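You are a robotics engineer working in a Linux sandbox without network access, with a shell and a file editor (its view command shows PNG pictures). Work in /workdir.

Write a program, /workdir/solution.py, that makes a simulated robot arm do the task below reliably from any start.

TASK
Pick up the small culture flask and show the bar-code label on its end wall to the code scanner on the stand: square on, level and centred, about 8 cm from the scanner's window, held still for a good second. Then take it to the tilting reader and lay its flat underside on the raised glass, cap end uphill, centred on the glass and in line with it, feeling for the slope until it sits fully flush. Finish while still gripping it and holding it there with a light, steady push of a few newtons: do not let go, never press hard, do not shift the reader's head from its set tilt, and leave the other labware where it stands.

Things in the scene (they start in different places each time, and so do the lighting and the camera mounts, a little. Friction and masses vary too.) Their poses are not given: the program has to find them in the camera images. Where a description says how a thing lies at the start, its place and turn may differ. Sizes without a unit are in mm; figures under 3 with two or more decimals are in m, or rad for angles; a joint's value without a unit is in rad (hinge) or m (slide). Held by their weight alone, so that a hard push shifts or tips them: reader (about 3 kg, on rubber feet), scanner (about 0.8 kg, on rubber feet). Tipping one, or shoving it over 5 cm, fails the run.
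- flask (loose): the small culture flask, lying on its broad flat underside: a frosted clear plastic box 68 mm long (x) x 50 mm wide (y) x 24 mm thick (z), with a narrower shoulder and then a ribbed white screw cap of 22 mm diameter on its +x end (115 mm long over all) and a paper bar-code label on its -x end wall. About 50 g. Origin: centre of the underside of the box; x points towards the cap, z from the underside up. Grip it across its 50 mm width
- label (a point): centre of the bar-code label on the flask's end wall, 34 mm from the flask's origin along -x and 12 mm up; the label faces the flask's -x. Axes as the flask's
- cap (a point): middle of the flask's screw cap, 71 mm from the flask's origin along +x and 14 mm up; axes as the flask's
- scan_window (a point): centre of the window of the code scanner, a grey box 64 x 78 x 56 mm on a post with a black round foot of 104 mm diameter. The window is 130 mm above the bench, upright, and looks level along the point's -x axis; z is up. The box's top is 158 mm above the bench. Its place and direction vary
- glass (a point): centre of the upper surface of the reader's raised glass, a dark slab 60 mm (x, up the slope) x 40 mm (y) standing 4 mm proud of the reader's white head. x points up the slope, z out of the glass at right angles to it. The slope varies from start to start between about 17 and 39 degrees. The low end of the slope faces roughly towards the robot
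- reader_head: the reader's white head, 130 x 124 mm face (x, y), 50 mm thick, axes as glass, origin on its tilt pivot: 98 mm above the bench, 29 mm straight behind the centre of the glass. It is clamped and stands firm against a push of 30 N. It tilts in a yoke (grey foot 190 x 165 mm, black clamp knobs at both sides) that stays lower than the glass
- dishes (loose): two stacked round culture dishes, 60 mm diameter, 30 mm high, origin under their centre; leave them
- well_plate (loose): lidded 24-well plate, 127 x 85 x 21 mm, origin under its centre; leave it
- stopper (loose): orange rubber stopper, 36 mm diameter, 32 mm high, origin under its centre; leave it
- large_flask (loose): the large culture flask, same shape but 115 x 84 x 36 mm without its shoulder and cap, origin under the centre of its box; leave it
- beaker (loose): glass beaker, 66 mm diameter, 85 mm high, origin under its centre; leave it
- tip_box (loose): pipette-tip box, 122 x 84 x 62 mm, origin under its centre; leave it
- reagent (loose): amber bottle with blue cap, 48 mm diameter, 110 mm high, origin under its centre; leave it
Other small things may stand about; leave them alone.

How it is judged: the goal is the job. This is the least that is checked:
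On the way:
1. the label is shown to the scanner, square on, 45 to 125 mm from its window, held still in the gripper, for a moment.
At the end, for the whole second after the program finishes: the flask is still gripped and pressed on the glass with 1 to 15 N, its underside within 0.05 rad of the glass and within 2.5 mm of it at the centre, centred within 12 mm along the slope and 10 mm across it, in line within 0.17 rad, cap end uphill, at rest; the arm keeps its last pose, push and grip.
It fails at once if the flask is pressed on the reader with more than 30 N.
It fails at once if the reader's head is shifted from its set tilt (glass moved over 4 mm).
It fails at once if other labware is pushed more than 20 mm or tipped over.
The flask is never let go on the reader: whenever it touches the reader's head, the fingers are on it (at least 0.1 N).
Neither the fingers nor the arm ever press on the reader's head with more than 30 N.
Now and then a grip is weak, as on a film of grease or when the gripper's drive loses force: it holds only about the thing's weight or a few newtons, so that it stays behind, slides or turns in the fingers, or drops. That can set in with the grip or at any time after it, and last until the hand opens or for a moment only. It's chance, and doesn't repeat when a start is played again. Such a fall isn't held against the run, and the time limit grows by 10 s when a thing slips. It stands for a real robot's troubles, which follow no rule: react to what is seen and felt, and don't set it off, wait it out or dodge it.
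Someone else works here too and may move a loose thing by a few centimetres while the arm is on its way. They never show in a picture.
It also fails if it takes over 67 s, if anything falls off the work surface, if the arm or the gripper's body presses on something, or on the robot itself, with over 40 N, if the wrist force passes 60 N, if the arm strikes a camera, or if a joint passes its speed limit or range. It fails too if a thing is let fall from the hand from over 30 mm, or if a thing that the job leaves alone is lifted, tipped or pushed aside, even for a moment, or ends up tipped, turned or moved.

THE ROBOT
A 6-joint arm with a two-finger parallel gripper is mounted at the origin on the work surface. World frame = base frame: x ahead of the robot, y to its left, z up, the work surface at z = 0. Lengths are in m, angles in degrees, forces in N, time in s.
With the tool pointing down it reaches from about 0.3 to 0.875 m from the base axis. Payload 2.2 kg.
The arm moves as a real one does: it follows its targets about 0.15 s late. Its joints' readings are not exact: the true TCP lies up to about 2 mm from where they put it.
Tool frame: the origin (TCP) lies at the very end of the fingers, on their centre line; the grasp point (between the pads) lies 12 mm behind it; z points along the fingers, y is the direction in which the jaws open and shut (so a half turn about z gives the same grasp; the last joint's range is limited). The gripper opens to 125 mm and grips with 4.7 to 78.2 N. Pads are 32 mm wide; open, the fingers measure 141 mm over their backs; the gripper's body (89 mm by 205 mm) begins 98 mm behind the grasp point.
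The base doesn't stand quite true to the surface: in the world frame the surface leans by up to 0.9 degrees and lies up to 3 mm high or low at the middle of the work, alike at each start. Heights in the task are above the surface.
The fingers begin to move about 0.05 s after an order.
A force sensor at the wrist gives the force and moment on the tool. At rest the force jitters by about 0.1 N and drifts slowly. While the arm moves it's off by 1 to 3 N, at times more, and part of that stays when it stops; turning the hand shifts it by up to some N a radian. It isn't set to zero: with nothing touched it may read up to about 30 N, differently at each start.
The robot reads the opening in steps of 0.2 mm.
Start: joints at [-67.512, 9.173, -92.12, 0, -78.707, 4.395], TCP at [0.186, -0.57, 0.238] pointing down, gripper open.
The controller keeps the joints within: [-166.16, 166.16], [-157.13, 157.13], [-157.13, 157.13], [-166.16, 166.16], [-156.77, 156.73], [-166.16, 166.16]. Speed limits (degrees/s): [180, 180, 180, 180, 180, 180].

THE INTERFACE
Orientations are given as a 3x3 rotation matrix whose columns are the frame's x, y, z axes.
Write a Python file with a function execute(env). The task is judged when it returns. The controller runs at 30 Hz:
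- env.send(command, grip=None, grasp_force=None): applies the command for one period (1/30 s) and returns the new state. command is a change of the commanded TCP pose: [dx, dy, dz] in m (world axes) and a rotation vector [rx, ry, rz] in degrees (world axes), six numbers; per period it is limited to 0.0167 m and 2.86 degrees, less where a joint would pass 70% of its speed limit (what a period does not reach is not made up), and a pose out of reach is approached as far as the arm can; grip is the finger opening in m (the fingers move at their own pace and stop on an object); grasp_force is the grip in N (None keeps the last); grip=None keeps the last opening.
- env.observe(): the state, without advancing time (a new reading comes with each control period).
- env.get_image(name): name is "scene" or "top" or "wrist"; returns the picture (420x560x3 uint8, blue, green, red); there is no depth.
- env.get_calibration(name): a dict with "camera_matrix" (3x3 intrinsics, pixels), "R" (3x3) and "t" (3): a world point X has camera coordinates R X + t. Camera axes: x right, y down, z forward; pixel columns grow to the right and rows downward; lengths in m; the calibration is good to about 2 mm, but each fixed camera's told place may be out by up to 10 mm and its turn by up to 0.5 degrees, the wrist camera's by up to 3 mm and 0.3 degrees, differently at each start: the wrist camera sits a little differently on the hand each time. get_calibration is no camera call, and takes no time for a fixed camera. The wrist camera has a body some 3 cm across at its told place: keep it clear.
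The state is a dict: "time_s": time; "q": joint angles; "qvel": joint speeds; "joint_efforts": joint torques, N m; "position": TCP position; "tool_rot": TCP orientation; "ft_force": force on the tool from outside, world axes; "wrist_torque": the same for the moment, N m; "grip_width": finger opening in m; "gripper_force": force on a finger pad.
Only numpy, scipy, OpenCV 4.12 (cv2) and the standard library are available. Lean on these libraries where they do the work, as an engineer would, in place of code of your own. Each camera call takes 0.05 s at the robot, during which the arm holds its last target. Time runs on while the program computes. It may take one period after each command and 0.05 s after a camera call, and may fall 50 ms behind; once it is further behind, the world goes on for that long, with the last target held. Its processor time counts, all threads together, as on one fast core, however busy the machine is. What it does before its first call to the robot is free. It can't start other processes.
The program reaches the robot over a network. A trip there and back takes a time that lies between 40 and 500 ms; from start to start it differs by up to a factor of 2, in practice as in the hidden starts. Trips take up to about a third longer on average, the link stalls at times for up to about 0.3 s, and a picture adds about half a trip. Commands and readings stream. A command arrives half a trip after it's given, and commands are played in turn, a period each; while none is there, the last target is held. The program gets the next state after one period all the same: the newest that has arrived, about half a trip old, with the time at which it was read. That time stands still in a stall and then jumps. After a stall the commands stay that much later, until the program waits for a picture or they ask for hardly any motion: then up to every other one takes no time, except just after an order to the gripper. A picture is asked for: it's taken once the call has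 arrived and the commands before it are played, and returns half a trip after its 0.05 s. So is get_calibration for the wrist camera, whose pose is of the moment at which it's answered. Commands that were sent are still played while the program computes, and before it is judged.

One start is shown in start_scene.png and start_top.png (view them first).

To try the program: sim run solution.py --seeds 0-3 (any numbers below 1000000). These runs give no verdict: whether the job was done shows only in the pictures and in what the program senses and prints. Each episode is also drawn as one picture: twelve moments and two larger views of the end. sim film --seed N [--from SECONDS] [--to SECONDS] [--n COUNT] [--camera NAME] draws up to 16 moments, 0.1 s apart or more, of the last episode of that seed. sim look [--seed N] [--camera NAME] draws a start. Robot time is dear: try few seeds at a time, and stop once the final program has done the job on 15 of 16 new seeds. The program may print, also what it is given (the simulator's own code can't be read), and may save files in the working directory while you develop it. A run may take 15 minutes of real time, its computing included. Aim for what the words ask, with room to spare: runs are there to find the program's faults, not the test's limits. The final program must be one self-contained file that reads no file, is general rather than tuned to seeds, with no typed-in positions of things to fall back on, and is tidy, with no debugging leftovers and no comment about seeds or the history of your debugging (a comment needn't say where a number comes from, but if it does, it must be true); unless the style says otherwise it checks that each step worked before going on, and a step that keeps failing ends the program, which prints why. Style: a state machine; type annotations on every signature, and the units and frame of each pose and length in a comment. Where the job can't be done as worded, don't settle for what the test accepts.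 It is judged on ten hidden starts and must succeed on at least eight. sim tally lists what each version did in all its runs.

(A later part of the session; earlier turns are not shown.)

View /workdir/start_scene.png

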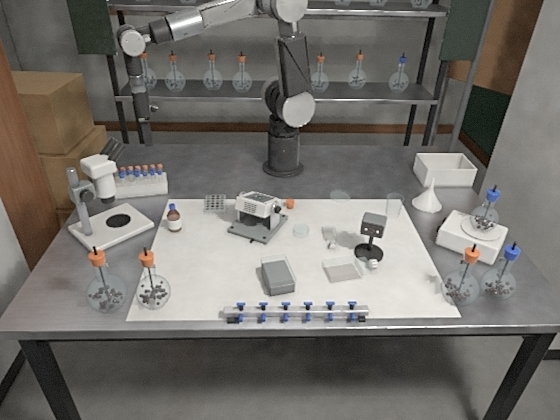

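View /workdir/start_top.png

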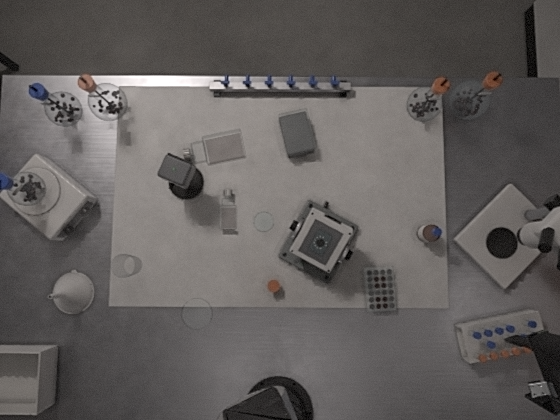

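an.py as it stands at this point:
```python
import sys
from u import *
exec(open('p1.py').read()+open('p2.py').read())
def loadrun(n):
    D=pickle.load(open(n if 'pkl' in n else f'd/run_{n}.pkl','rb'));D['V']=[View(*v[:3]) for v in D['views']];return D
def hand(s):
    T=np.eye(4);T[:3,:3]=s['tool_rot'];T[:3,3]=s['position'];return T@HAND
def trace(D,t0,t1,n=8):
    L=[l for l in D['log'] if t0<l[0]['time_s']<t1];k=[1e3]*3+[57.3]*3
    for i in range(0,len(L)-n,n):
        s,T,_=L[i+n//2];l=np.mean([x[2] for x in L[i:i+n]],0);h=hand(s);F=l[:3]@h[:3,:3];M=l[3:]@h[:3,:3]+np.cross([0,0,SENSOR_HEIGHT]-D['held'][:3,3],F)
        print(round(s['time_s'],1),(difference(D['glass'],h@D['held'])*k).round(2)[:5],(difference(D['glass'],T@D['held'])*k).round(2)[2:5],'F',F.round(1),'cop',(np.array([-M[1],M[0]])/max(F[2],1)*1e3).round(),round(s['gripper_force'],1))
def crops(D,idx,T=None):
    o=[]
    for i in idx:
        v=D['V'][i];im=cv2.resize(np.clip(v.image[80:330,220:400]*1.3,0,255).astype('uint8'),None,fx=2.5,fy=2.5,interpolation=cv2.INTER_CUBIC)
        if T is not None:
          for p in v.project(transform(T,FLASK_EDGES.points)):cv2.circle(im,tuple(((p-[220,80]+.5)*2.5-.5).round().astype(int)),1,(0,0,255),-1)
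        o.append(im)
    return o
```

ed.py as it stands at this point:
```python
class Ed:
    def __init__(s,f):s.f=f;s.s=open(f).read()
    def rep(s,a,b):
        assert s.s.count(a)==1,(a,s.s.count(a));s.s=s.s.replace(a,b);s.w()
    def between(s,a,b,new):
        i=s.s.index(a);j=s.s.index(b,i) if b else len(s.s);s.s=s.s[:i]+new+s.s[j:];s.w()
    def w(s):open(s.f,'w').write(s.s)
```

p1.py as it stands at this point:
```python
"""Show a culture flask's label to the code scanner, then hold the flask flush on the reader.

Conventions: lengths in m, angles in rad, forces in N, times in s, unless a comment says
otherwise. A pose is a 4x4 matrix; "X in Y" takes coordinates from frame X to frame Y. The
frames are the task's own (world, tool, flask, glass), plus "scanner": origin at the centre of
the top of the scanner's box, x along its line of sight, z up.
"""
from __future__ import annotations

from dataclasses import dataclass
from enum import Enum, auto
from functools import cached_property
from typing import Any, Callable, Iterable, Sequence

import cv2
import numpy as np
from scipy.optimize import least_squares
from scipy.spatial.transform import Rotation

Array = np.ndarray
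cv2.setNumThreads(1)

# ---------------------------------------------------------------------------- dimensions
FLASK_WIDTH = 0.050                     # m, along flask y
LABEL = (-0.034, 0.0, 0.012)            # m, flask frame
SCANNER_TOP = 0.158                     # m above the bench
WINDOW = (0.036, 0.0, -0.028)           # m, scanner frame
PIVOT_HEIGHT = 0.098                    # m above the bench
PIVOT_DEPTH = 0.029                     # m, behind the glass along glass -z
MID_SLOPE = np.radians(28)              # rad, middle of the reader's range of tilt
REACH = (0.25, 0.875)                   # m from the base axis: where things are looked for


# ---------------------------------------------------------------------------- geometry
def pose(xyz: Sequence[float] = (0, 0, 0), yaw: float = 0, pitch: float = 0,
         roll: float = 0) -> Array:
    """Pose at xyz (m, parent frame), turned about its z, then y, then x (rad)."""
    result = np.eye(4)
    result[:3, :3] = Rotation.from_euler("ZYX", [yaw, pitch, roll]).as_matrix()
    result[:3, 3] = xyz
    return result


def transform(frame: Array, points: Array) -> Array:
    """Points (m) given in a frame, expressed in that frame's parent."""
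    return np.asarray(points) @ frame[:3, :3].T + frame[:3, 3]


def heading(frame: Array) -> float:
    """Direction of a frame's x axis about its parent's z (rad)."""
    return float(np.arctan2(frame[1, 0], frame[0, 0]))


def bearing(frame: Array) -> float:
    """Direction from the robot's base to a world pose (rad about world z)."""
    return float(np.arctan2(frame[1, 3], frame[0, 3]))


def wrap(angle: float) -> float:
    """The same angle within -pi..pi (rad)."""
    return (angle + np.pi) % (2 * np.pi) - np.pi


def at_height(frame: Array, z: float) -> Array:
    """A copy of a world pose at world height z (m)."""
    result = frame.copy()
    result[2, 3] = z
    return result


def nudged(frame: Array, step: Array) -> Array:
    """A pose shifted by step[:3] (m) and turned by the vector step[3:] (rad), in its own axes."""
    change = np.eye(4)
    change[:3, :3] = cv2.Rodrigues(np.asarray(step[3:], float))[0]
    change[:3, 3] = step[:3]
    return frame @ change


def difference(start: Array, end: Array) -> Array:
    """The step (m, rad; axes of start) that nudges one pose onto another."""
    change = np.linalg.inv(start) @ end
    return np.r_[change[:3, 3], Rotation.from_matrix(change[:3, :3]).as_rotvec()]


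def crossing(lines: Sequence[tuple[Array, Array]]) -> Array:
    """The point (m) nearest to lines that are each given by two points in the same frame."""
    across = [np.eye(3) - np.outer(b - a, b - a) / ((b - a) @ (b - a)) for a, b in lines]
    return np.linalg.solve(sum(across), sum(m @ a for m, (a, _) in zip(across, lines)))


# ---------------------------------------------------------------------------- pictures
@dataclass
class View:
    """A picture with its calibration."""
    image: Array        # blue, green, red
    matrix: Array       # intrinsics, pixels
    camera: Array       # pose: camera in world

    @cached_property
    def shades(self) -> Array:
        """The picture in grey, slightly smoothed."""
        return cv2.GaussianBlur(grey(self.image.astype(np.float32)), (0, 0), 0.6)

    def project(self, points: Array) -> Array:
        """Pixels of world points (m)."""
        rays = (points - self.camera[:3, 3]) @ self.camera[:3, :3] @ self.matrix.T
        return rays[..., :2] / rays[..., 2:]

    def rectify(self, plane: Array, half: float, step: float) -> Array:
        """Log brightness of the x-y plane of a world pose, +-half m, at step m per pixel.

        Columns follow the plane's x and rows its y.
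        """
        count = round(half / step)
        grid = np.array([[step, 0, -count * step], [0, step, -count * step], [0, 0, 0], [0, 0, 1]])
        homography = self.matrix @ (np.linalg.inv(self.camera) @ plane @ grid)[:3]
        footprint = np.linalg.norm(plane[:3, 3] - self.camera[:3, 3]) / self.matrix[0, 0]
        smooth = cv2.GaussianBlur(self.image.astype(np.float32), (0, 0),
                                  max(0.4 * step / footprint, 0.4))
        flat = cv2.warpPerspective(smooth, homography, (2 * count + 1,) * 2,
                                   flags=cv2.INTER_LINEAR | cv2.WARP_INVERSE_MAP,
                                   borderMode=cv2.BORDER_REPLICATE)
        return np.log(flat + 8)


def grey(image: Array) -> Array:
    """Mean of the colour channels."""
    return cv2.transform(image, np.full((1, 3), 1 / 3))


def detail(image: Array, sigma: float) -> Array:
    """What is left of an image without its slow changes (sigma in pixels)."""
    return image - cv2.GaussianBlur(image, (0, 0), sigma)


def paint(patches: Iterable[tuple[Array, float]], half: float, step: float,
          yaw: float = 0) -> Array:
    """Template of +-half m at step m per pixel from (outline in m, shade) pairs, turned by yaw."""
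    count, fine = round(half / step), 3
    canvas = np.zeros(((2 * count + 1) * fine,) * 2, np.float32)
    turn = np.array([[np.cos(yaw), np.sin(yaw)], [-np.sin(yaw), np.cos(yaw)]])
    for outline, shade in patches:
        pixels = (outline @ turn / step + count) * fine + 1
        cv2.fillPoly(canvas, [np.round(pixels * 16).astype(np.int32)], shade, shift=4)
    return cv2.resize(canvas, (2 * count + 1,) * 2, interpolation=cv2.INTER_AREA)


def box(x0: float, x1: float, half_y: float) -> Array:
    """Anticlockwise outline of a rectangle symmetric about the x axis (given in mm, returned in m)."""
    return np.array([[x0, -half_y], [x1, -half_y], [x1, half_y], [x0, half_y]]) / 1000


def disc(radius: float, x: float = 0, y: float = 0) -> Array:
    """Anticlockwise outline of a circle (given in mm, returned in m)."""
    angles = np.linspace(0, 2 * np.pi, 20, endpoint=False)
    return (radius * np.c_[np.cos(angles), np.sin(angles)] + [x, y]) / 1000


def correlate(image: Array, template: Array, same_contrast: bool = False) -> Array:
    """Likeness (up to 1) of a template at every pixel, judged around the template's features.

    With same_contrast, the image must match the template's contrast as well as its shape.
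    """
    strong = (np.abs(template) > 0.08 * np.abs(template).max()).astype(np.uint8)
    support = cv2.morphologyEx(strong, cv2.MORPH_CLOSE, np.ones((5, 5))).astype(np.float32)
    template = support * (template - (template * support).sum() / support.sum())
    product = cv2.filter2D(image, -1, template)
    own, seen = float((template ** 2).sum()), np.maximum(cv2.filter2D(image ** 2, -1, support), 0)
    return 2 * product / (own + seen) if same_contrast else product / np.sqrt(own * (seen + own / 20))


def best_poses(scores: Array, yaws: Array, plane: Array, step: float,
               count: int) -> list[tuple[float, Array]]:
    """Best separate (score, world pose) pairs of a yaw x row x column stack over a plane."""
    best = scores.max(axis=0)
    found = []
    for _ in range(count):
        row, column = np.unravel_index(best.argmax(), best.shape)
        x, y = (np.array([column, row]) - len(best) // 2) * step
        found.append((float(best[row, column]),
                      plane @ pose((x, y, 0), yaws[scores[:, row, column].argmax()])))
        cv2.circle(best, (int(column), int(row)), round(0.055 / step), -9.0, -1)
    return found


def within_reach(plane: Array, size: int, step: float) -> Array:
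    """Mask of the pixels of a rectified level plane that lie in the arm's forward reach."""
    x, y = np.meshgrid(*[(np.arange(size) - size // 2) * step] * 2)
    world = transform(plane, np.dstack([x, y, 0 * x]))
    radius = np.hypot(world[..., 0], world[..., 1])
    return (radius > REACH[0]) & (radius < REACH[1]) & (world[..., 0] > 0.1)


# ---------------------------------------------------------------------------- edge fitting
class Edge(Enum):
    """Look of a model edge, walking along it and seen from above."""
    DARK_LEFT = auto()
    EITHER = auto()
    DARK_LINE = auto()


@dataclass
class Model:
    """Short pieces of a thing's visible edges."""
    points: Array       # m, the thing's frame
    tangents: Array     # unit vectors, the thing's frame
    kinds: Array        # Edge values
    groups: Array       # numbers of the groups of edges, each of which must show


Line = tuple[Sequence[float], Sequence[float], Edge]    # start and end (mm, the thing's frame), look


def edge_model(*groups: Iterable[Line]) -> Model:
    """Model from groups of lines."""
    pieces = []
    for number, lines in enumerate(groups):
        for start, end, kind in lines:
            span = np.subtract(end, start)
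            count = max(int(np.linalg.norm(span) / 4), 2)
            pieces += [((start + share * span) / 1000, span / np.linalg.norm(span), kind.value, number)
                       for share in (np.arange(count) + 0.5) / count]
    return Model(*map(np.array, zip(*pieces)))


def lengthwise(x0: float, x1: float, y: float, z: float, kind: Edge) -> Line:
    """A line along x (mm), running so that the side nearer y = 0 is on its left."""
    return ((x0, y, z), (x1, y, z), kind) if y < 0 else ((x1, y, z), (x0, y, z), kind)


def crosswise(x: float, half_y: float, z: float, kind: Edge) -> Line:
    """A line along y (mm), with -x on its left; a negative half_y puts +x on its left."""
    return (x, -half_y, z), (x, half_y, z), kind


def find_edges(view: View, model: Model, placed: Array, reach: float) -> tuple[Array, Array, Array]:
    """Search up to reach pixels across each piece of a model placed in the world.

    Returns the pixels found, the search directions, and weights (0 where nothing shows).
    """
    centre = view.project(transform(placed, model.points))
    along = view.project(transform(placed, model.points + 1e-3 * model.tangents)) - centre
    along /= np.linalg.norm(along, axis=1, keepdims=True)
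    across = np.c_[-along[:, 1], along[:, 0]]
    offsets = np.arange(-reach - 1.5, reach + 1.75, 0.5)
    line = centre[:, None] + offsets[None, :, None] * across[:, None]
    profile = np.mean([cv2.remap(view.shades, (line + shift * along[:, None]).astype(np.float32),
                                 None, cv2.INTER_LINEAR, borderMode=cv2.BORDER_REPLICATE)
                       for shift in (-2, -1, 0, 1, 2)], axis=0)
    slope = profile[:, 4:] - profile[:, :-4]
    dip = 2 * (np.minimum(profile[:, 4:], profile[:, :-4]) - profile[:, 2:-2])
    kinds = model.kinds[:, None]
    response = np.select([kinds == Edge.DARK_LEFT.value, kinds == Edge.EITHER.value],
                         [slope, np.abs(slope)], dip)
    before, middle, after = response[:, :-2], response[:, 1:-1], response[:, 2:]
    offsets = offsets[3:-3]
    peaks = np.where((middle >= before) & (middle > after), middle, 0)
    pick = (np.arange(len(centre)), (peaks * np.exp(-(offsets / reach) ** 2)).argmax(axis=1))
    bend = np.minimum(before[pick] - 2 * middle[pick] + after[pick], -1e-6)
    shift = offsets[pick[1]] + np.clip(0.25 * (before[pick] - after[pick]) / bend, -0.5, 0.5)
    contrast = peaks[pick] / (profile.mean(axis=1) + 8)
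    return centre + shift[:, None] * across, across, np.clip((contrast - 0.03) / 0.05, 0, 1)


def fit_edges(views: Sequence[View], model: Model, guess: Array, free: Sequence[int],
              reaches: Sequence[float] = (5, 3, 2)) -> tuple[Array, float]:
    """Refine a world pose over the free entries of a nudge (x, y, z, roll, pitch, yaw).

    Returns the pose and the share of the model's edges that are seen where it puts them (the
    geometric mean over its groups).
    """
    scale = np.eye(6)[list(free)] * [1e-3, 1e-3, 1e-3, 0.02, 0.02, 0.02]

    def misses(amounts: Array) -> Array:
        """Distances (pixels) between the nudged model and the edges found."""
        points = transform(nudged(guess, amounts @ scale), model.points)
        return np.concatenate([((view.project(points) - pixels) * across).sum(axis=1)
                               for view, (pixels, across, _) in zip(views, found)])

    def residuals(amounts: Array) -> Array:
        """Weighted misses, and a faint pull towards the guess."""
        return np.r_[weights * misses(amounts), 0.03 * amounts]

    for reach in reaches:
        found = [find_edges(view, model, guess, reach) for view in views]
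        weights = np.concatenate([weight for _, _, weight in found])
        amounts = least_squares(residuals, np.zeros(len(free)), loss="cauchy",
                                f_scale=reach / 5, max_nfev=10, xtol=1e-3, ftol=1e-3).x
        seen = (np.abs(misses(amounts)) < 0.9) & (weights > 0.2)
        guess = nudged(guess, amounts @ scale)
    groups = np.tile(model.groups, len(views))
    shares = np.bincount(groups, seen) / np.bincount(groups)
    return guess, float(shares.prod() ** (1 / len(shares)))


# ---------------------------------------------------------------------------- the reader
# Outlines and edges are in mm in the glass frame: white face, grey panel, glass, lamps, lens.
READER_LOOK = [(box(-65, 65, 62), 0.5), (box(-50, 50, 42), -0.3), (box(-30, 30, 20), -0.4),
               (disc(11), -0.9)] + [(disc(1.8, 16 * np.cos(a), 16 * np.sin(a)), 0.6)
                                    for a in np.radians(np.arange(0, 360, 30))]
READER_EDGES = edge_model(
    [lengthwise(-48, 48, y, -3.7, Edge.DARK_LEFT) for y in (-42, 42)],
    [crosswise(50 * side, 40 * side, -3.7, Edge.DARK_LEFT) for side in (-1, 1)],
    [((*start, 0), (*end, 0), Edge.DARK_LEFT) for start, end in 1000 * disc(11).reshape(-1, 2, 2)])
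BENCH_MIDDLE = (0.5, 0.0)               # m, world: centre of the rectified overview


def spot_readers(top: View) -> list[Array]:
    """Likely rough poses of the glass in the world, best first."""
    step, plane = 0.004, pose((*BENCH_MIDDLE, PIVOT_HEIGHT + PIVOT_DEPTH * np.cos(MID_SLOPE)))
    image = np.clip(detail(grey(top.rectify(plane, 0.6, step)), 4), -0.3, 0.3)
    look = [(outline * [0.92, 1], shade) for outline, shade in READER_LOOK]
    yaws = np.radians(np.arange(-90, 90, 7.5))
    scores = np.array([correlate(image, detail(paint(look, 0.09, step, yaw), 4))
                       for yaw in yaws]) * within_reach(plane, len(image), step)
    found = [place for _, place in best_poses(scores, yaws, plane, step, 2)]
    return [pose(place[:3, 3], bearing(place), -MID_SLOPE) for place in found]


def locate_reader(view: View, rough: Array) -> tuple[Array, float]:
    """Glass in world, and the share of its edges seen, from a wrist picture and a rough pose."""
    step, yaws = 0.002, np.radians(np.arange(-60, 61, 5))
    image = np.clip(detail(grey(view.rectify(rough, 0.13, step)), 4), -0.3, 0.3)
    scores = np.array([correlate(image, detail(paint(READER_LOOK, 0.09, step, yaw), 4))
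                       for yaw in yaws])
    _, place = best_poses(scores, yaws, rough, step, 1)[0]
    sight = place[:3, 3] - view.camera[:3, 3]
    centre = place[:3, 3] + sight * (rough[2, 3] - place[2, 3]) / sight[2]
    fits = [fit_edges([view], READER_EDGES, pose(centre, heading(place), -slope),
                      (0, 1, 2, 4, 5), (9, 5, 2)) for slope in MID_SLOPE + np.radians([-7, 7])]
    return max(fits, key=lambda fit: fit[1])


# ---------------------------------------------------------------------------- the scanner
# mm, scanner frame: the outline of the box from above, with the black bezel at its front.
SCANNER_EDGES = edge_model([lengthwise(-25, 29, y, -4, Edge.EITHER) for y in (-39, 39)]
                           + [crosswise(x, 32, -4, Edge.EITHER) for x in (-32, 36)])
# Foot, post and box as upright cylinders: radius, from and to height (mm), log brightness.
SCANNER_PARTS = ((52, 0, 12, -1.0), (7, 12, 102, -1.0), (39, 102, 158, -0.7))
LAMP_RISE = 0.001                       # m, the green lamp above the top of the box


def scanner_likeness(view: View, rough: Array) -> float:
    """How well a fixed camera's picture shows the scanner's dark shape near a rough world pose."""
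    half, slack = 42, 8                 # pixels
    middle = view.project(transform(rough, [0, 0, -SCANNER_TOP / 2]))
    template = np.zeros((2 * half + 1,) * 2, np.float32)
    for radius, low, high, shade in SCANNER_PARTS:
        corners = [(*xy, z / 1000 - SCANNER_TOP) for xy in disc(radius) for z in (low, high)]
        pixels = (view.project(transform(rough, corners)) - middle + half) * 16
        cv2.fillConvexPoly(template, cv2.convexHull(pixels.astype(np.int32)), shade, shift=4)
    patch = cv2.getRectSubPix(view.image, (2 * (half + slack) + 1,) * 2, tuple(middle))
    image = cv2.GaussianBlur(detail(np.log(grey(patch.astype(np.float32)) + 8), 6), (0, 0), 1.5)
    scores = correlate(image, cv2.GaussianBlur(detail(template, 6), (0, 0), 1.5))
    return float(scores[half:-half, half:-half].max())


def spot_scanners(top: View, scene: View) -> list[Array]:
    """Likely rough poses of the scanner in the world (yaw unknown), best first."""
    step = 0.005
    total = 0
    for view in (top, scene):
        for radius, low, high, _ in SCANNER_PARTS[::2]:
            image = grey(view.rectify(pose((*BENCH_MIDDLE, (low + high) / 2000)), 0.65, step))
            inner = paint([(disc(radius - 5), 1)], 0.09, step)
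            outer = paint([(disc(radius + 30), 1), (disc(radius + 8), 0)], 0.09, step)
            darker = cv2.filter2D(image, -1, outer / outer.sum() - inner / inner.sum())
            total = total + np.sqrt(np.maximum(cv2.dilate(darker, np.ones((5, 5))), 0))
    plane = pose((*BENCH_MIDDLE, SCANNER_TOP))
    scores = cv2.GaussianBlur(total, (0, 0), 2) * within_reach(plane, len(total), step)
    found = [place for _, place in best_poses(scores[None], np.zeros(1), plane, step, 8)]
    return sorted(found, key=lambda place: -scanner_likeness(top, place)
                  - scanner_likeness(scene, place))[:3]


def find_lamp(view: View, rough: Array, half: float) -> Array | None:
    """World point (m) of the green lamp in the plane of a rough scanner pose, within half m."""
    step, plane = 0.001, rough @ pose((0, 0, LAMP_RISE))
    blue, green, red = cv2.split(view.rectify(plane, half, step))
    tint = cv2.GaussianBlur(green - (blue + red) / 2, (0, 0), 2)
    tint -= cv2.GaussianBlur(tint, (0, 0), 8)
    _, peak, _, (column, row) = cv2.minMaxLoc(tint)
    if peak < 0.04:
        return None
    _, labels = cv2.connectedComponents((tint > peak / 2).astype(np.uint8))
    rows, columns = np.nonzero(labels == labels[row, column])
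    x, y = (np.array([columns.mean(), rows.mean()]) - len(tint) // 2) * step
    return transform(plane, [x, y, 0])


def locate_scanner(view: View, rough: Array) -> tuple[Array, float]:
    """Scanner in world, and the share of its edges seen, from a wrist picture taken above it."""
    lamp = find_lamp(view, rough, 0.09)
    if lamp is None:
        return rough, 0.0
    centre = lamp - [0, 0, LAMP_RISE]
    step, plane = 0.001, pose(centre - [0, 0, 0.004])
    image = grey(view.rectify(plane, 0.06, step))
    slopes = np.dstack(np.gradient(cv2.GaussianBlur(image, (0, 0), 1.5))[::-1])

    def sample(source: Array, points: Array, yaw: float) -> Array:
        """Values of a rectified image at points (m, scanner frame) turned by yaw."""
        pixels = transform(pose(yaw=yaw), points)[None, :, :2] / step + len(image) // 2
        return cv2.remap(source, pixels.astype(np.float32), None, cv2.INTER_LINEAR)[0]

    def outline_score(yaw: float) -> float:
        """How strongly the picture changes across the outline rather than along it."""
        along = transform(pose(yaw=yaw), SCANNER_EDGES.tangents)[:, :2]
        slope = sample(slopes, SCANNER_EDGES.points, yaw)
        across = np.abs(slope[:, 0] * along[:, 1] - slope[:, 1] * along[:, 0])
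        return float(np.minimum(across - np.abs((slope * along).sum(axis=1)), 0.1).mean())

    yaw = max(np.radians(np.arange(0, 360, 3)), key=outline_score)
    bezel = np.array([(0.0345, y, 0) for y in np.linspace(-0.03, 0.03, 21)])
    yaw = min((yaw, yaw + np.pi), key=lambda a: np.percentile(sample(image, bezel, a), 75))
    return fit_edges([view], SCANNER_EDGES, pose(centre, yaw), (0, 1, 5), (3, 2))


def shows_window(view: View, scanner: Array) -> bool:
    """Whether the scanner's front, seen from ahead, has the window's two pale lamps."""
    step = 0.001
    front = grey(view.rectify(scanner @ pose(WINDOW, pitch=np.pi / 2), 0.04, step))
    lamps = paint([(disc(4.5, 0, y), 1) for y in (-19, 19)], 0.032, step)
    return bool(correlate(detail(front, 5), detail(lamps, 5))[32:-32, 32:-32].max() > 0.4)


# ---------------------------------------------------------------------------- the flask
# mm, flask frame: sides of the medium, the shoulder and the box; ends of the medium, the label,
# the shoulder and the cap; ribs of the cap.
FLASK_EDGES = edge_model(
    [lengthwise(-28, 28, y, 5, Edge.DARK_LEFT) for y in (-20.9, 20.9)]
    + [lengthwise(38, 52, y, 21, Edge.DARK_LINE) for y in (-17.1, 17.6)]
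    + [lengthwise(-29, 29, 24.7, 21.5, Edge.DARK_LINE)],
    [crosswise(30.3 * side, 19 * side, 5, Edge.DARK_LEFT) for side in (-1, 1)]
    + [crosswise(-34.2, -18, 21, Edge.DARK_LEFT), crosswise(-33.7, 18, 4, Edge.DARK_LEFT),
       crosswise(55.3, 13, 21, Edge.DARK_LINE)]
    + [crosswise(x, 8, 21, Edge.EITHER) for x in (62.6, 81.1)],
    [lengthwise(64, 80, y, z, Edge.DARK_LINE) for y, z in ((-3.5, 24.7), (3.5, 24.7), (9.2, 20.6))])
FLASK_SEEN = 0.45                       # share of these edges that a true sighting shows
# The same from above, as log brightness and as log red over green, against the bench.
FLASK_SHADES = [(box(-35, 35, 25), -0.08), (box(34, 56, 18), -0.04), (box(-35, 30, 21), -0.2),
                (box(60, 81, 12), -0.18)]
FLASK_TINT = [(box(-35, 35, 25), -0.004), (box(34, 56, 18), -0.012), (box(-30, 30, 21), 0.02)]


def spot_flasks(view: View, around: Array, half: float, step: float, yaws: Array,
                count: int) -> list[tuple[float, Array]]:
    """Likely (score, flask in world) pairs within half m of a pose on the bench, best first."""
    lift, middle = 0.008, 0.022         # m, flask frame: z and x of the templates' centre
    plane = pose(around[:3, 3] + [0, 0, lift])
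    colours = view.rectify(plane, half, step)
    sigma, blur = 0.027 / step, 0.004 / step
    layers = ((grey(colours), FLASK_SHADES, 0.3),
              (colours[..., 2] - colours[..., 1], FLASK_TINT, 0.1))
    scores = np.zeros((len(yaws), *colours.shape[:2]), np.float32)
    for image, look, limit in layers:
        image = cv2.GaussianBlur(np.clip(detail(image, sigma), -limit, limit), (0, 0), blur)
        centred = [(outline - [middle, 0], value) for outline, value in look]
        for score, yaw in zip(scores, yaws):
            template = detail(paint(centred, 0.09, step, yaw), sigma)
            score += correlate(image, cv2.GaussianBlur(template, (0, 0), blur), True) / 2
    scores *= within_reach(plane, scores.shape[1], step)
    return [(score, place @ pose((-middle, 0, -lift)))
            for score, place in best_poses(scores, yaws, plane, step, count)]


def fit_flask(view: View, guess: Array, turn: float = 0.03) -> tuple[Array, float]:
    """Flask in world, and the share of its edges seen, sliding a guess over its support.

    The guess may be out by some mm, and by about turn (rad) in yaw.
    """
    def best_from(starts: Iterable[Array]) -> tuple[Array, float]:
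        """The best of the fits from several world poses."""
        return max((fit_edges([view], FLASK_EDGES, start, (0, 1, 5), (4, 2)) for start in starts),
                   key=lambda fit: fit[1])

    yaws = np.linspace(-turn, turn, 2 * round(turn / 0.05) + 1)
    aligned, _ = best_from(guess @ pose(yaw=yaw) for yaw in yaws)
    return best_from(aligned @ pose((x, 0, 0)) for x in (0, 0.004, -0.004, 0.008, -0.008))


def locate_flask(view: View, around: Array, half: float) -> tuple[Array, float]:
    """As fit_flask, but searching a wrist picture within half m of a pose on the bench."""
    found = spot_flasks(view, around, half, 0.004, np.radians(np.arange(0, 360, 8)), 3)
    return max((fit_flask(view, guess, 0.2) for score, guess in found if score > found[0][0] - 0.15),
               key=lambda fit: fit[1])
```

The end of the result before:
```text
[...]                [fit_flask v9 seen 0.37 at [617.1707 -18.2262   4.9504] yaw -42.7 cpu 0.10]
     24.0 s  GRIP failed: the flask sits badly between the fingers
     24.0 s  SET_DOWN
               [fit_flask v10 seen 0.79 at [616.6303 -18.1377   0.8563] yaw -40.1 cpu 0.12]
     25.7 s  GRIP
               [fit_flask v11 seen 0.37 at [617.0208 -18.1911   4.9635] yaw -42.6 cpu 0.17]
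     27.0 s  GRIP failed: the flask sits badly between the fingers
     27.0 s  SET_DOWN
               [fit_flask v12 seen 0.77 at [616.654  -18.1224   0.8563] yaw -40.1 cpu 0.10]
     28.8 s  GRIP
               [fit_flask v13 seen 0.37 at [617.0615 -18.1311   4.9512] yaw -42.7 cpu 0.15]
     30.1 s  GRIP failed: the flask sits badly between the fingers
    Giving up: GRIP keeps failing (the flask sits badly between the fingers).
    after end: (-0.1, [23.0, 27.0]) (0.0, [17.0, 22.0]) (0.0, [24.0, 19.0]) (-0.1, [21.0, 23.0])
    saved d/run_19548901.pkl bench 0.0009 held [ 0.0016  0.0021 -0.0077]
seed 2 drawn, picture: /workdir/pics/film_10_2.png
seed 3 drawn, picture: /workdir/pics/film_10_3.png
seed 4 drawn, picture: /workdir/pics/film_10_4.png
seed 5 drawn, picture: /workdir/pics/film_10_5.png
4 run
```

```bash
cd /workdir; python3 - <<'E'
from an import *
D2=loadrun('19607511');trace(D2,38,52,9);print();D=loadrun('19620167');trace(D,50,61,9)
D5=loadrun('19548901')
cv2.imwrite('a.png',grid(crops(D,[5,8,9,11,17])+crops(D5,[5,6,7,8])+crops(D2,[11]),5))
E
```

View /workdir/a.png

```text
38.1 [0.04 0.09 0.85 0.01 0.  ] [ 0.76 -0.    0.  ] F [-0.8  0.   3.5] cop [14.  8.] 35.0
38.5 [ 0.02  0.11  0.76 -0.    0.01] [ 0.7   0.08 -0.09] F [-1.6 -0.1  6.6] cop [23.  9.] 35.0
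38.8 [ 1.49  0.48  0.73  0.12 -0.2 ] [ 0.64  0.13 -0.22] F [-0.7 -0.1  3.6] cop [31.  7.] 35.0
39.0 [ 0.68  0.37  0.68  0.18 -0.28] [ 0.56  0.16 -0.3 ] F [0.5 0.3 1.9] cop [  2. -10.] 35.0
39.4 [ 0.31  0.22  0.65  0.19 -0.33] [ 0.48  0.13 -0.36] F [0.5 0.4 2.4] cop [9. 1.] 35.0
39.6 [ 0.31  0.05  0.61  0.16 -0.38] [ 0.43  0.14 -0.36] F [0.2 1.1 3.9] cop [12.  8.] 35.0
40.0 [ 0.33  0.04  0.6   0.16 -0.39] [ 0.39  0.16 -0.43] F [0.1 0.9 4.8] cop [15. 13.] 35.0
40.3 [ 0.33  0.06  0.55  0.18 -0.46] [ 0.37  0.21 -0.48] F [0.3 0.6 6.6] cop [ 0. 17.] 35.0
40.5 [ 0.34  0.06  0.56  0.2  -0.51] [ 0.38  0.25 -0.48] F [0.6 0.1 6.8] cop [-7. 17.] 35.0
40.9 [ 0.32  0.09  0.55  0.23 -0.51] [ 0.38  0.31 -0.48] F [ 1.2 -0.8  6.5] cop [-10.  17.] 35.0
41.1 [ 0.28  0.08  0.5   0.3  -0.51] [ 0.36  0.37 -0.48] F [ 1.2 -0.8  6.5] cop [-9. 15.] 35.0
41.5 [ 0.32  0.07  0.5   0.36 -0.51] [ 0.35  0.43 -0.48] F [ 1.3 -0.9  6.5] cop [-11.  18.] 35.0
41.8 [ 0.29  0.06  0.48  0.41 -0.51] [ 0.32  0.49 -0.45] F [ 1.2 -0.8  6.6] cop [-6. 10.] 35.0
42.0 [ 0.28  0.07  0.49  0.48 -0.49] [ 0.34  0.51 -0.45] F [ 1.6 -0.5  7.6] cop [ -7. -12.] 35.0
42.4 [ 0.29  0.1   0.49  0.5  -0.49] [ 0.37  0.46 -0.45] F [ 1.5 -0.5  7.3] cop [ -5. -16.] 35.0
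42.6 [ 0.26  0.08  0.48  0.5  -0.49] [ 0.39  0.42 -0.45] F [ 1.5 -0.4  7.2] cop [ -7. -14.] 35.0
43.0 [ 0.27  0.1   0.48  0.48 -0.5 ] [ 0.41  0.37 -0.45] F [0.8 0.5 7.5] cop [ -6. -15.] 35.0
43.2 [ 0.29  0.03  0.49  0.46 -0.51] [ 0.43  0.31 -0.45] F [-0.   1.4  7.9] cop [-6. -6.] 35.0
43.5 [ 0.34 -0.05  0.5   0.43 -0.52] [ 0.47  0.31 -0.45] F [-0.7  2.1  8. ] cop [-1. -2.] 35.0
43.8 [ 0.34 -0.06  0.48  0.43 -0.52] [ 0.5   0.31 -0.45] F [-0.8  2.1  8.1] cop [-1.  1.] 35.0
44.2 [ 0.33 -0.05  0.48  0.43 -0.52] [ 0.53  0.31 -0.45] F [-0.7  2.1  8.1] cop [-5.  0.] 35.0
44.5 [ 0.32 -0.07  0.48  0.43 -0.52] [ 0.57  0.31 -0.45] F [-0.8  2.1  8.1] cop [-2.  1.] 35.0
44.7 [ 0.31 -0.05  0.48  0.43 -0.52] [ 0.62  0.31 -0.45] F [-0.8  2.1  8.1] cop [-3.  2.] 35.0
45.0 [ 0.3  -0.06  0.47  0.43 -0.51] [ 0.67  0.31 -0.45] F [-0.8  2.   8.1] cop [-2.  3.] 35.0
45.4 [ 0.32 -0.06  0.48  0.43 -0.52] [ 0.73  0.31 -0.45] F [-0.8  2.1  8.1] cop [-2.  2.] 35.0
45.6 [ 0.31 -0.06  0.47  0.43 -0.52] [ 0.78  0.31 -0.45] F [-0.8  2.1  8.1] cop [-2. -0.] 35.0
46.0 [ 0.32 -0.05  0.49  0.43 -0.52] [ 0.85  0.31 -0.45] F [-0.6  1.6  7.7] cop [-2.  2.] 35.0
46.3 [ 0.33 -0.05  0.5   0.43 -0.52] [ 0.92  0.31 -0.45] F [-0.   1.3  6.2] cop [-6.  9.] 35.0
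46.6 [-0.32 -0.53  0.56  0.31 -0.43] [ 0.92  0.35 -0.44] F [0.8 0.1 2.8] cop [ 2. 17.] 35.0
46.9 [-0.68 -0.48  0.58  0.3  -0.4 ] [ 0.86  0.38 -0.46] F [ 0.5 -0.1  2. ] cop [9. 7.] 35.0
47.2 [-1.   -0.32  0.6   0.33 -0.36] [ 0.8   0.38 -0.46] F [ 0.4 -0.   1.2] cop [-1. -2.] 35.0
47.5 [-0.98 -0.3   0.6   0.34 -0.37] [ 0.74  0.38 -0.46] F [ 0.1 -0.2  1.3] cop [0. 7.] 35.0
47.8 [-0.8  -0.1   0.56  0.37 -0.4 ] [ 0.68  0.38 -0.46] F [-0.3 -0.2  1.6] cop [11.  8.] 35.0
48.0 [-0.14  0.24  0.67  0.41 -0.47] [ 0.61  0.38 -0.46] F [0.1 0.  0.3] cop [-60. -27.] 35.0
48.4 [ 0.07  0.31  0.73  0.41 -0.48] [ 0.53  0.38 -0.46] F [0.1 0.1 0.1] cop [-34. -44.] 35.0
48.6 [ 0.15  0.32  0.77  0.41 -0.49] [ 0.44  0.38 -0.46] F [0.  0.2 0.1] cop [-24. -58.] 35.0
49.0 [ 0.05  0.32  0.62  0.41 -0.47] [ 0.35  0.38 -0.46] F [-0.   0.1  0.3] cop [-19. -50.] 35.0
49.3 [ 0.01  0.35  0.52  0.41 -0.46] [ 0.24  0.37 -0.46] F [-0.4 -0.1  2.9] cop [ 9. -3.] 35.0
49.5 [ 0.02  0.3   0.49  0.39 -0.46] [ 0.17  0.37 -0.47] F [-1.3 -0.2  6.6] cop [10.  6.] 35.0
49.9 [ 0.05  0.34  0.48  0.39 -0.46] [ 0.22  0.37 -0.47] F [-1.7  0.   8.3] cop [10.  8.] 35.0
50.2 [ 0.05  0.29  0.47  0.38 -0.46] [ 0.29  0.37 -0.47] F [-1.7  0.   8.3] cop [9. 9.] 35.0
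50.5 [ 0.05  0.33  0.48  0.39 -0.46] [ 0.29  0.37 -0.47] F [-1.8  0.   8.3] cop [11.  8.] 35.0
50.8 [ 0.04  0.32  0.48  0.38 -0.46] [ 0.29  0.37 -0.47] F [-1.8  0.   8.3] cop [10.  9.] 35.0
51.3 [ 0.03  0.31  0.47  0.38 -0.46] [ 0.29  0.37 -0.47] F [-1.8  0.1  8.3] cop [10.  7.] 35.0
51.6 [ 0.01  0.3   0.47  0.38 -0.46] [ 5.74  0.37 -0.47] F [-1.9  0.1  8.3] cop [13.  6.] 35.0

50.2 [0.32 0.47 0.64 0.08 0.06] [0.45 0.13 0.22] F [-0.2  0.1  3.2] cop [-41.  18.] 35.0
50.5 [0.3  0.44 0.55 0.19 0.22] [0.31 0.26 0.37] F [0.4 0.5 3.3] cop [-26.  10.] 35.0
50.8 [0.28 0.44 0.47 0.32 0.37] [0.21 0.36 0.52] F [0.5 0.4 4.8] cop [ 4. 12.] 35.0
51.1 [0.27 0.43 0.43 0.41 0.49] [0.18 0.46 0.47] F [0.1 0.4 7.5] cop [21. -0.] 35.0
51.4 [0.3  0.47 0.46 0.46 0.49] [0.16 0.44 0.36] F [-0.8  0.2  7.2] cop [ 23. -13.] 35.0
51.7 [0.5  0.42 0.43 0.46 0.38] [0.12 0.35 0.25] F [-2.2  1.1  9.8] cop [  9. -11.] 35.0
52.0 [0.82 0.29 0.43 0.4  0.27] [0.13 0.32 0.23] F [-2.5  1.1 10.7] cop [-6.  6.] 35.0
52.3 [0.79 0.28 0.41 0.39 0.26] [0.15 0.32 0.23] F [-2.5  1.  10.6] cop [-7.  8.] 35.0
52.6 [0.8  0.3  0.42 0.4  0.25] [0.18 0.34 0.23] F [-2.5  1.  10.6] cop [-6.  8.] 35.0
52.9 [0.81 0.28 0.42 0.39 0.25] [0.21 0.34 0.23] F [-2.4  1.1 10.7] cop [-9.  6.] 35.0
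53.2 [0.78 0.27 0.41 0.39 0.26] [0.24 0.34 0.23] F [-2.4  1.  10.8] cop [-8.  8.] 35.0
53.5 [0.78 0.27 0.41 0.39 0.25] [0.28 0.34 0.23] F [-2.3  1.1 10.2] cop [-10.   8.] 35.0
53.8 [0.79 0.28 0.43 0.4  0.25] [0.32 0.35 0.23] F [-2.1  1.2  9.3] cop [-11.   7.] 35.0
54.1 [0.76 0.26 0.42 0.4  0.25] [0.36 0.35 0.25] F [-1.9  1.3  8.4] cop [-12.   7.] 35.0
54.4 [0.81 0.27 0.43 0.41 0.25] [0.41 0.35 0.25] F [-1.9  1.3  8.3] cop [-12.   7.] 35.0
54.7 [0.81 0.26 0.43 0.4  0.24] [0.47 0.35 0.25] F [-1.7  1.4  8.2] cop [-13.   4.] 35.0
55.0 [0.83 0.21 0.43 0.41 0.24] [0.53 0.35 0.28] F [-1.4  1.3  7. ] cop [-15.   7.] 35.0
55.3 [0.89 0.2  0.45 0.41 0.24] [0.55 0.35 0.34] F [-0.5  0.9  6.1] cop [-21.   3.] 35.0
55.6 [0.31 0.06 0.48 0.37 0.32] [0.52 0.37 0.41] F [1.2 0.2 4.1] cop [-10.  14.] 35.0
55.9 [-0.42  0.    0.46  0.38  0.42] [0.5  0.42 0.42] F [ 1.6 -0.2  5.1] cop [ 2. 15.] 35.0
56.2 [-0.75  0.11  0.5   0.41  0.46] [0.49 0.48 0.42] F [ 1.4 -0.   4.5] cop [9. 7.] 35.0
56.5 [-1.    0.09  0.51  0.43  0.49] [0.47 0.48 0.4 ] F [ 0.5 -0.1  3.8] cop [17.  2.] 35.0
56.8 [-0.9   0.12  0.46  0.47  0.48] [0.44 0.48 0.35] F [-0.9 -0.1  4.9] cop [19. -8.] 35.0
57.1 [0.07 0.28 0.49 0.49 0.35] [0.41 0.44 0.31] F [-0.3 -0.1  1.9] cop [  1. -12.] 35.0
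57.4 [0.48 0.21 0.48 0.48 0.27] [0.36 0.44 0.3 ] F [0.1 0.4 1.6] cop [-49. -30.] 35.0
57.7 [0.49 0.2  0.47 0.48 0.26] [0.29 0.41 0.32] F [0.1 0.7 2.9] cop [-34. -18.] 35.0
58.0 [0.45 0.19 0.47 0.47 0.26] [0.2  0.36 0.38] F [0.6 0.4 2.7] cop [-43. -15.] 35.0
58.3 [0.32 0.17 0.46 0.38 0.31] [0.12 0.35 0.44] F [ 1.4 -0.2  6.2] cop [-18.  17.] 35.0
58.6 [0.25 0.23 0.47 0.36 0.38] [0.1  0.4  0.47] F [ 1.7 -0.8  6.3] cop [-6. 19.] 35.0
58.9 [-0.05  0.4   0.45  0.39  0.42] [0.08 0.45 0.48] F [ 1.7 -0.8  6.6] cop [ 5. 15.] 35.0
59.2 [-0.21  0.48  0.45  0.41  0.44] [0.08 0.51 0.48] F [ 1.9 -0.7  6.8] cop [8. 9.] 35.0
59.5 [-0.32  0.52  0.45  0.42  0.46] [0.11 0.52 0.47] F [ 1.9 -0.7  7.1] cop [10.  5.] 35.0
59.8 [-0.31  0.55  0.46  0.42  0.46] [0.14 0.52 0.47] F [ 2.  -0.7  7.1] cop [8. 3.] 35.0
60.1 [-0.29  0.54  0.46  0.42  0.46] [0.18 0.52 0.47] F [ 2.  -0.7  7. ] cop [11.  6.] 35.0
60.4 [-0.4   0.58  0.46  0.43  0.47] [0.19 0.52 0.47] F [ 1.8 -0.5  6.3] cop [10.  2.] 35.0
60.7 [-0.42  0.57  0.46  0.43  0.47] [0.19 0.52 0.47] F [ 1.8 -0.5  6.2] cop [11.  1.] 35.0
```

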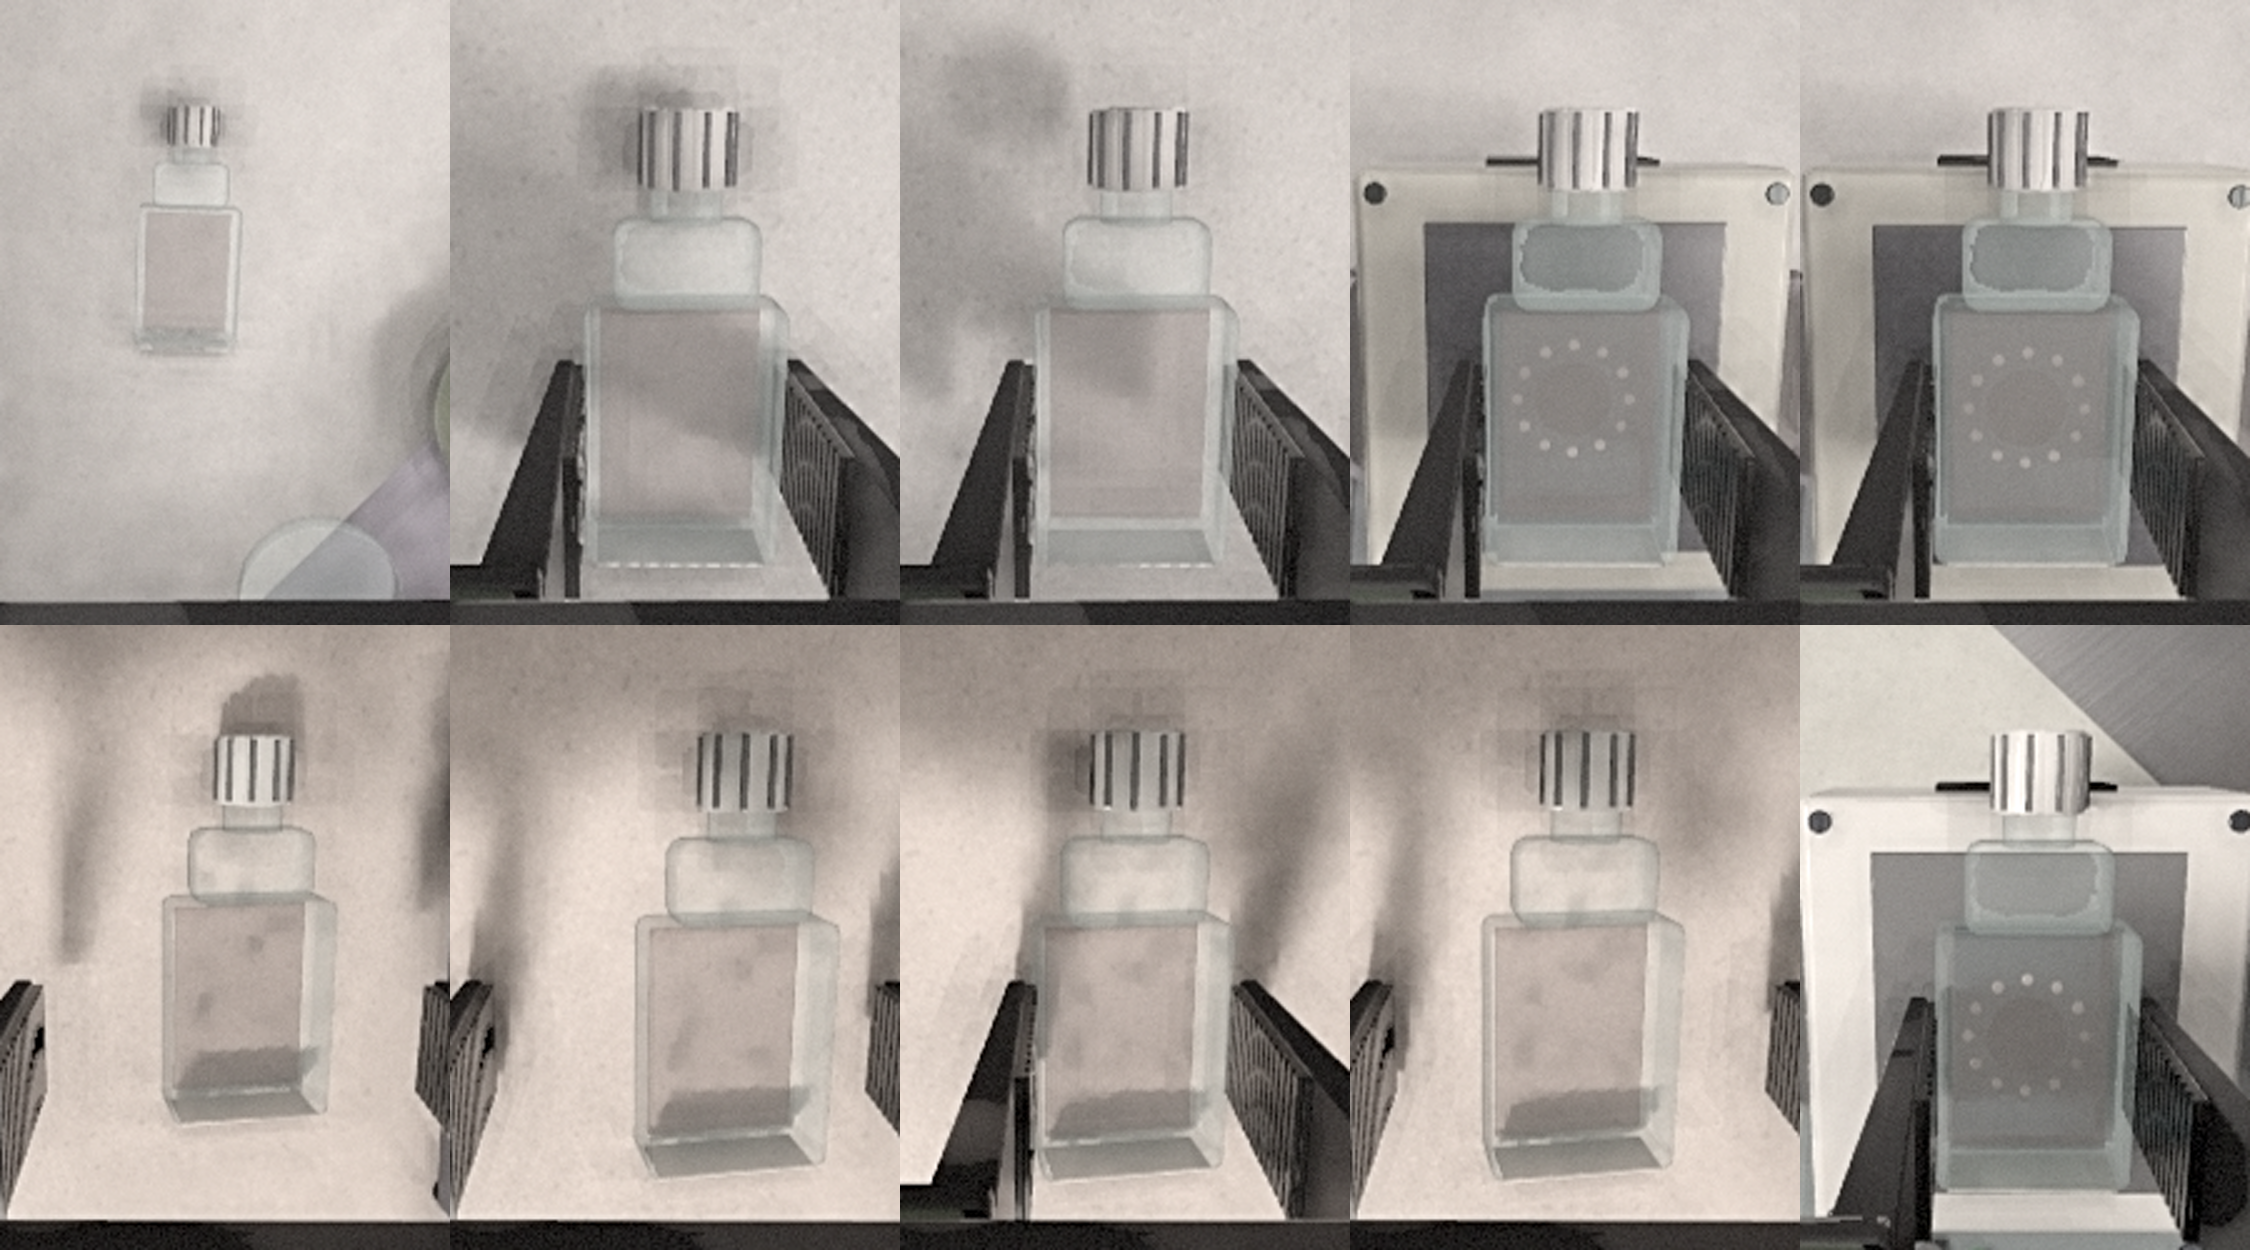

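```bash
cd /workdir; python3 - <<'E'
from ed import Ed
e=Ed('p1.py')
e.s+='''

def cap_shift(before: View, flask: Array, after: View) -> tuple[Array, float]:
    """How far the ribbed cap has moved between two wrist pictures (pixels), and its likeness.

    flask is the flask in world in the first picture.
    """
    def ribs(view: View, size: tuple[int, int]) -> Array:
        """Dark upright lines in a patch (pixels) around the cap, at twice the resolution."""
        patch = np.log(cv2.getRectSubPix(view.shades, size, centre) + 8)
        lines = np.log(cv2.getRectSubPix(closed(view), size, centre) + 8) - patch
        return cv2.resize(np.minimum(lines, 0.25), None, fx=2, fy=2, interpolation=cv2.INTER_CUBIC)

    def closed(view: View) -> Array:
        """The picture with narrow upright lines filled in."""
        return cv2.morphologyEx(view.shades, cv2.MORPH_CLOSE, np.ones((1, 7)))

    centre = tuple(before.project(transform(flask, CAP_TOP)))
    scores = cv2.matchTemplate(ribs(after, (28 + 12, 48 + 40)), ribs(before, (28, 48)),
                               cv2.TM_CCOEFF_NORMED)
    _, likeness, _, place = cv2.minMaxLoc(scores)
    return np.array(place) / 2 - (6, 20), likeness
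'''
e.rep("SCANNER_TOP = ","CAP_TOP = (0.072, 0.002, 0.025)         # m, flask frame: middle of the ribs seen from above\nSCANNER_TOP = ")
E
cat > t10.py <<'E'
from an import *
for n,iv in (('19175576',8),('19175831',7),('18888961',7),('19607511',7),('19566336',7),('19620167',8)):
    D=loadrun(n);T=D['views'][iv][4]@D['held']
    print(n,*[(lambda r:(r[0].tolist(),round(r[1],2)))(cap_shift(D['V'][iv],T,v)) for v in D['V'][iv+1:]])
D=loadrun('19620167');M=FLASK_EDGES
key=[tuple(np.r_[t.round(),(p*1000*(1-abs(t))).round(1)]) for p,t in zip(M.points,M.tangents)]
VT=[(D['V'][i],fit_flask(D['V'][i],pose((.448,.151,.0022+(.025 if i==9 else 0)),np.radians(-49.7)))[0]) for i in (5,6,7,8,9)]
for k in dict.fromkeys(key):
    m=np.array([x==k for x in key]);o=[]
    for v,T in VT:
      px,ac,w=find_edges(v,M,T,2)
      o.append('%4.1f/%1d'%(np.median(((px-v.project(transform(T,M.points)))*ac).sum(1)[m]),9*(w[m]>.2).mean()))
    print(np.array(k)[3:],*o)
print([(round(s,2),p[:2,3]) for s,p in spot_flasks(View(*D['fixed'][0]),pose((.5,0,0)),.55,.005,np.radians(np.arange(0,360,12)),3)])
for i in (4,5):print([(round(s,2),p[:2,3]) for s,p in spot_flasks(D['V'][i],pose((.6,.2,0)),.32,.004,np.radians(np.arange(0,360,8)),3)])
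E
python3 t10.py
```

```text
19175576 ([0.0, 0.0], 0.99) ([0.0, 0.0], 0.95) ([0.0, -0.5], 0.98) ([0.0, -0.5], 0.98) ([0.0, -0.5], 0.98) ([0.0, -0.5], 0.98) ([0.0, -0.5], 0.97) ([0.0, -0.5], 0.98)
19175831 ([0.0, 0.0], 0.99) ([0.0, 0.0], 0.95) ([0.0, 0.0], 0.95) ([0.0, 0.0], 0.95) ([0.0, 0.0], 0.95) ([0.0, 0.0], 0.95) ([0.0, 0.0], 0.95)
18888961 ([0.0, 0.0], 0.99) ([0.0, 0.5], 0.93) ([-0.5, 0.5], 0.96)
19607511 ([0.0, 0.0], 0.99) ([0.0, 0.0], 0.95) ([0.0, 0.0], 0.95) ([0.0, 0.0], 0.95) ([0.0, 0.0], 0.95)
19566336 ([0.0, 0.0], 0.99) ([0.0, 0.0], 0.97) ([0.0, 0.0], 0.96) ([0.0, 0.0], 0.95)
19620167 ([0.0, 0.0], 0.99) ([0.0, -0.5], 0.98) ([0.0, 0.0], 0.95) ([0.0, 0.0], 0.99) ([0.5, 0.0], 0.97) ([0.0, 0.0], 0.99) ([0.0, -0.5], 0.98) ([0.0, -0.5], 0.95) ([0.0, -0.5], 0.97) ([0.0, -0.5], 0.98)
[ -0.  -20.9   5. ] -0.1/9 -0.3/9 -0.4/9 -0.4/4 -0.2/9
[ 0.  20.9  5. ] -0.2/9 -0.1/9 -0.3/9 -0.1/9 -0.3/9
[  0.  -17.1  21. ]  0.3/9 -0.7/3 -0.5/0 -0.5/0 -0.6/3
[ 0.  17.6 21. ] -0.0/6  0.4/0  0.7/0  0.6/0 -0.4/3
[ 0.  24.7 21.5]  0.1/1 -0.2/6 -0.0/3  0.0/1 -0.6/2
[-30.3   0.    5. ] -0.8/1 -0.8/8  0.4/3  0.5/4 -0.5/9
[30.3 -0.   5. ]  0.2/9 -0.2/9 -0.1/9 -0.1/9 -1.3/9
[-34.2   0.   21. ] -2.1/4 -0.7/9 -1.2/9 -1.2/9  0.3/8
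[-33.7  -0.    4. ] -1.9/1  0.4/4  0.8/1  1.0/1 -0.1/9
[55.3 -0.  21. ]  0.7/0 -1.0/4 -0.4/1 -0.6/3 -2.1/3
[62.6 -0.  21. ] -0.0/9 -0.7/4 -1.0/4 -1.0/4 -0.4/0
[81.1 -0.  21. ]  0.5/2 -2.5/2 -1.9/4 -1.9/4  0.3/0
[ 0.  -3.5 24.7] -0.0/9 -0.4/9 -0.5/9 -0.4/9 -0.4/9
[ 0.   3.5 24.7] -0.0/9  0.0/9  0.0/9 -0.0/9 -0.0/9
[ 0.   9.2 20.6] -0.0/9 -0.5/9 -0.6/9 -0.6/9 -0.7/9
[(0.6, array([0.743, 0.27 ])), (0.59, array([0.4403, 0.1513])), (0.55, array([0.738, 0.21 ]))]
[(0.53, array([0.7495, 0.2754])), (0.52, array([0.7459, 0.2185])), (0.44, array([0.7735, 0.3733]))]
[(0.77, array([0.4493, 0.1523])), (0.53, array([0.746, 0.212])), (0.5, array([0.4398, 0.1607]))]
```

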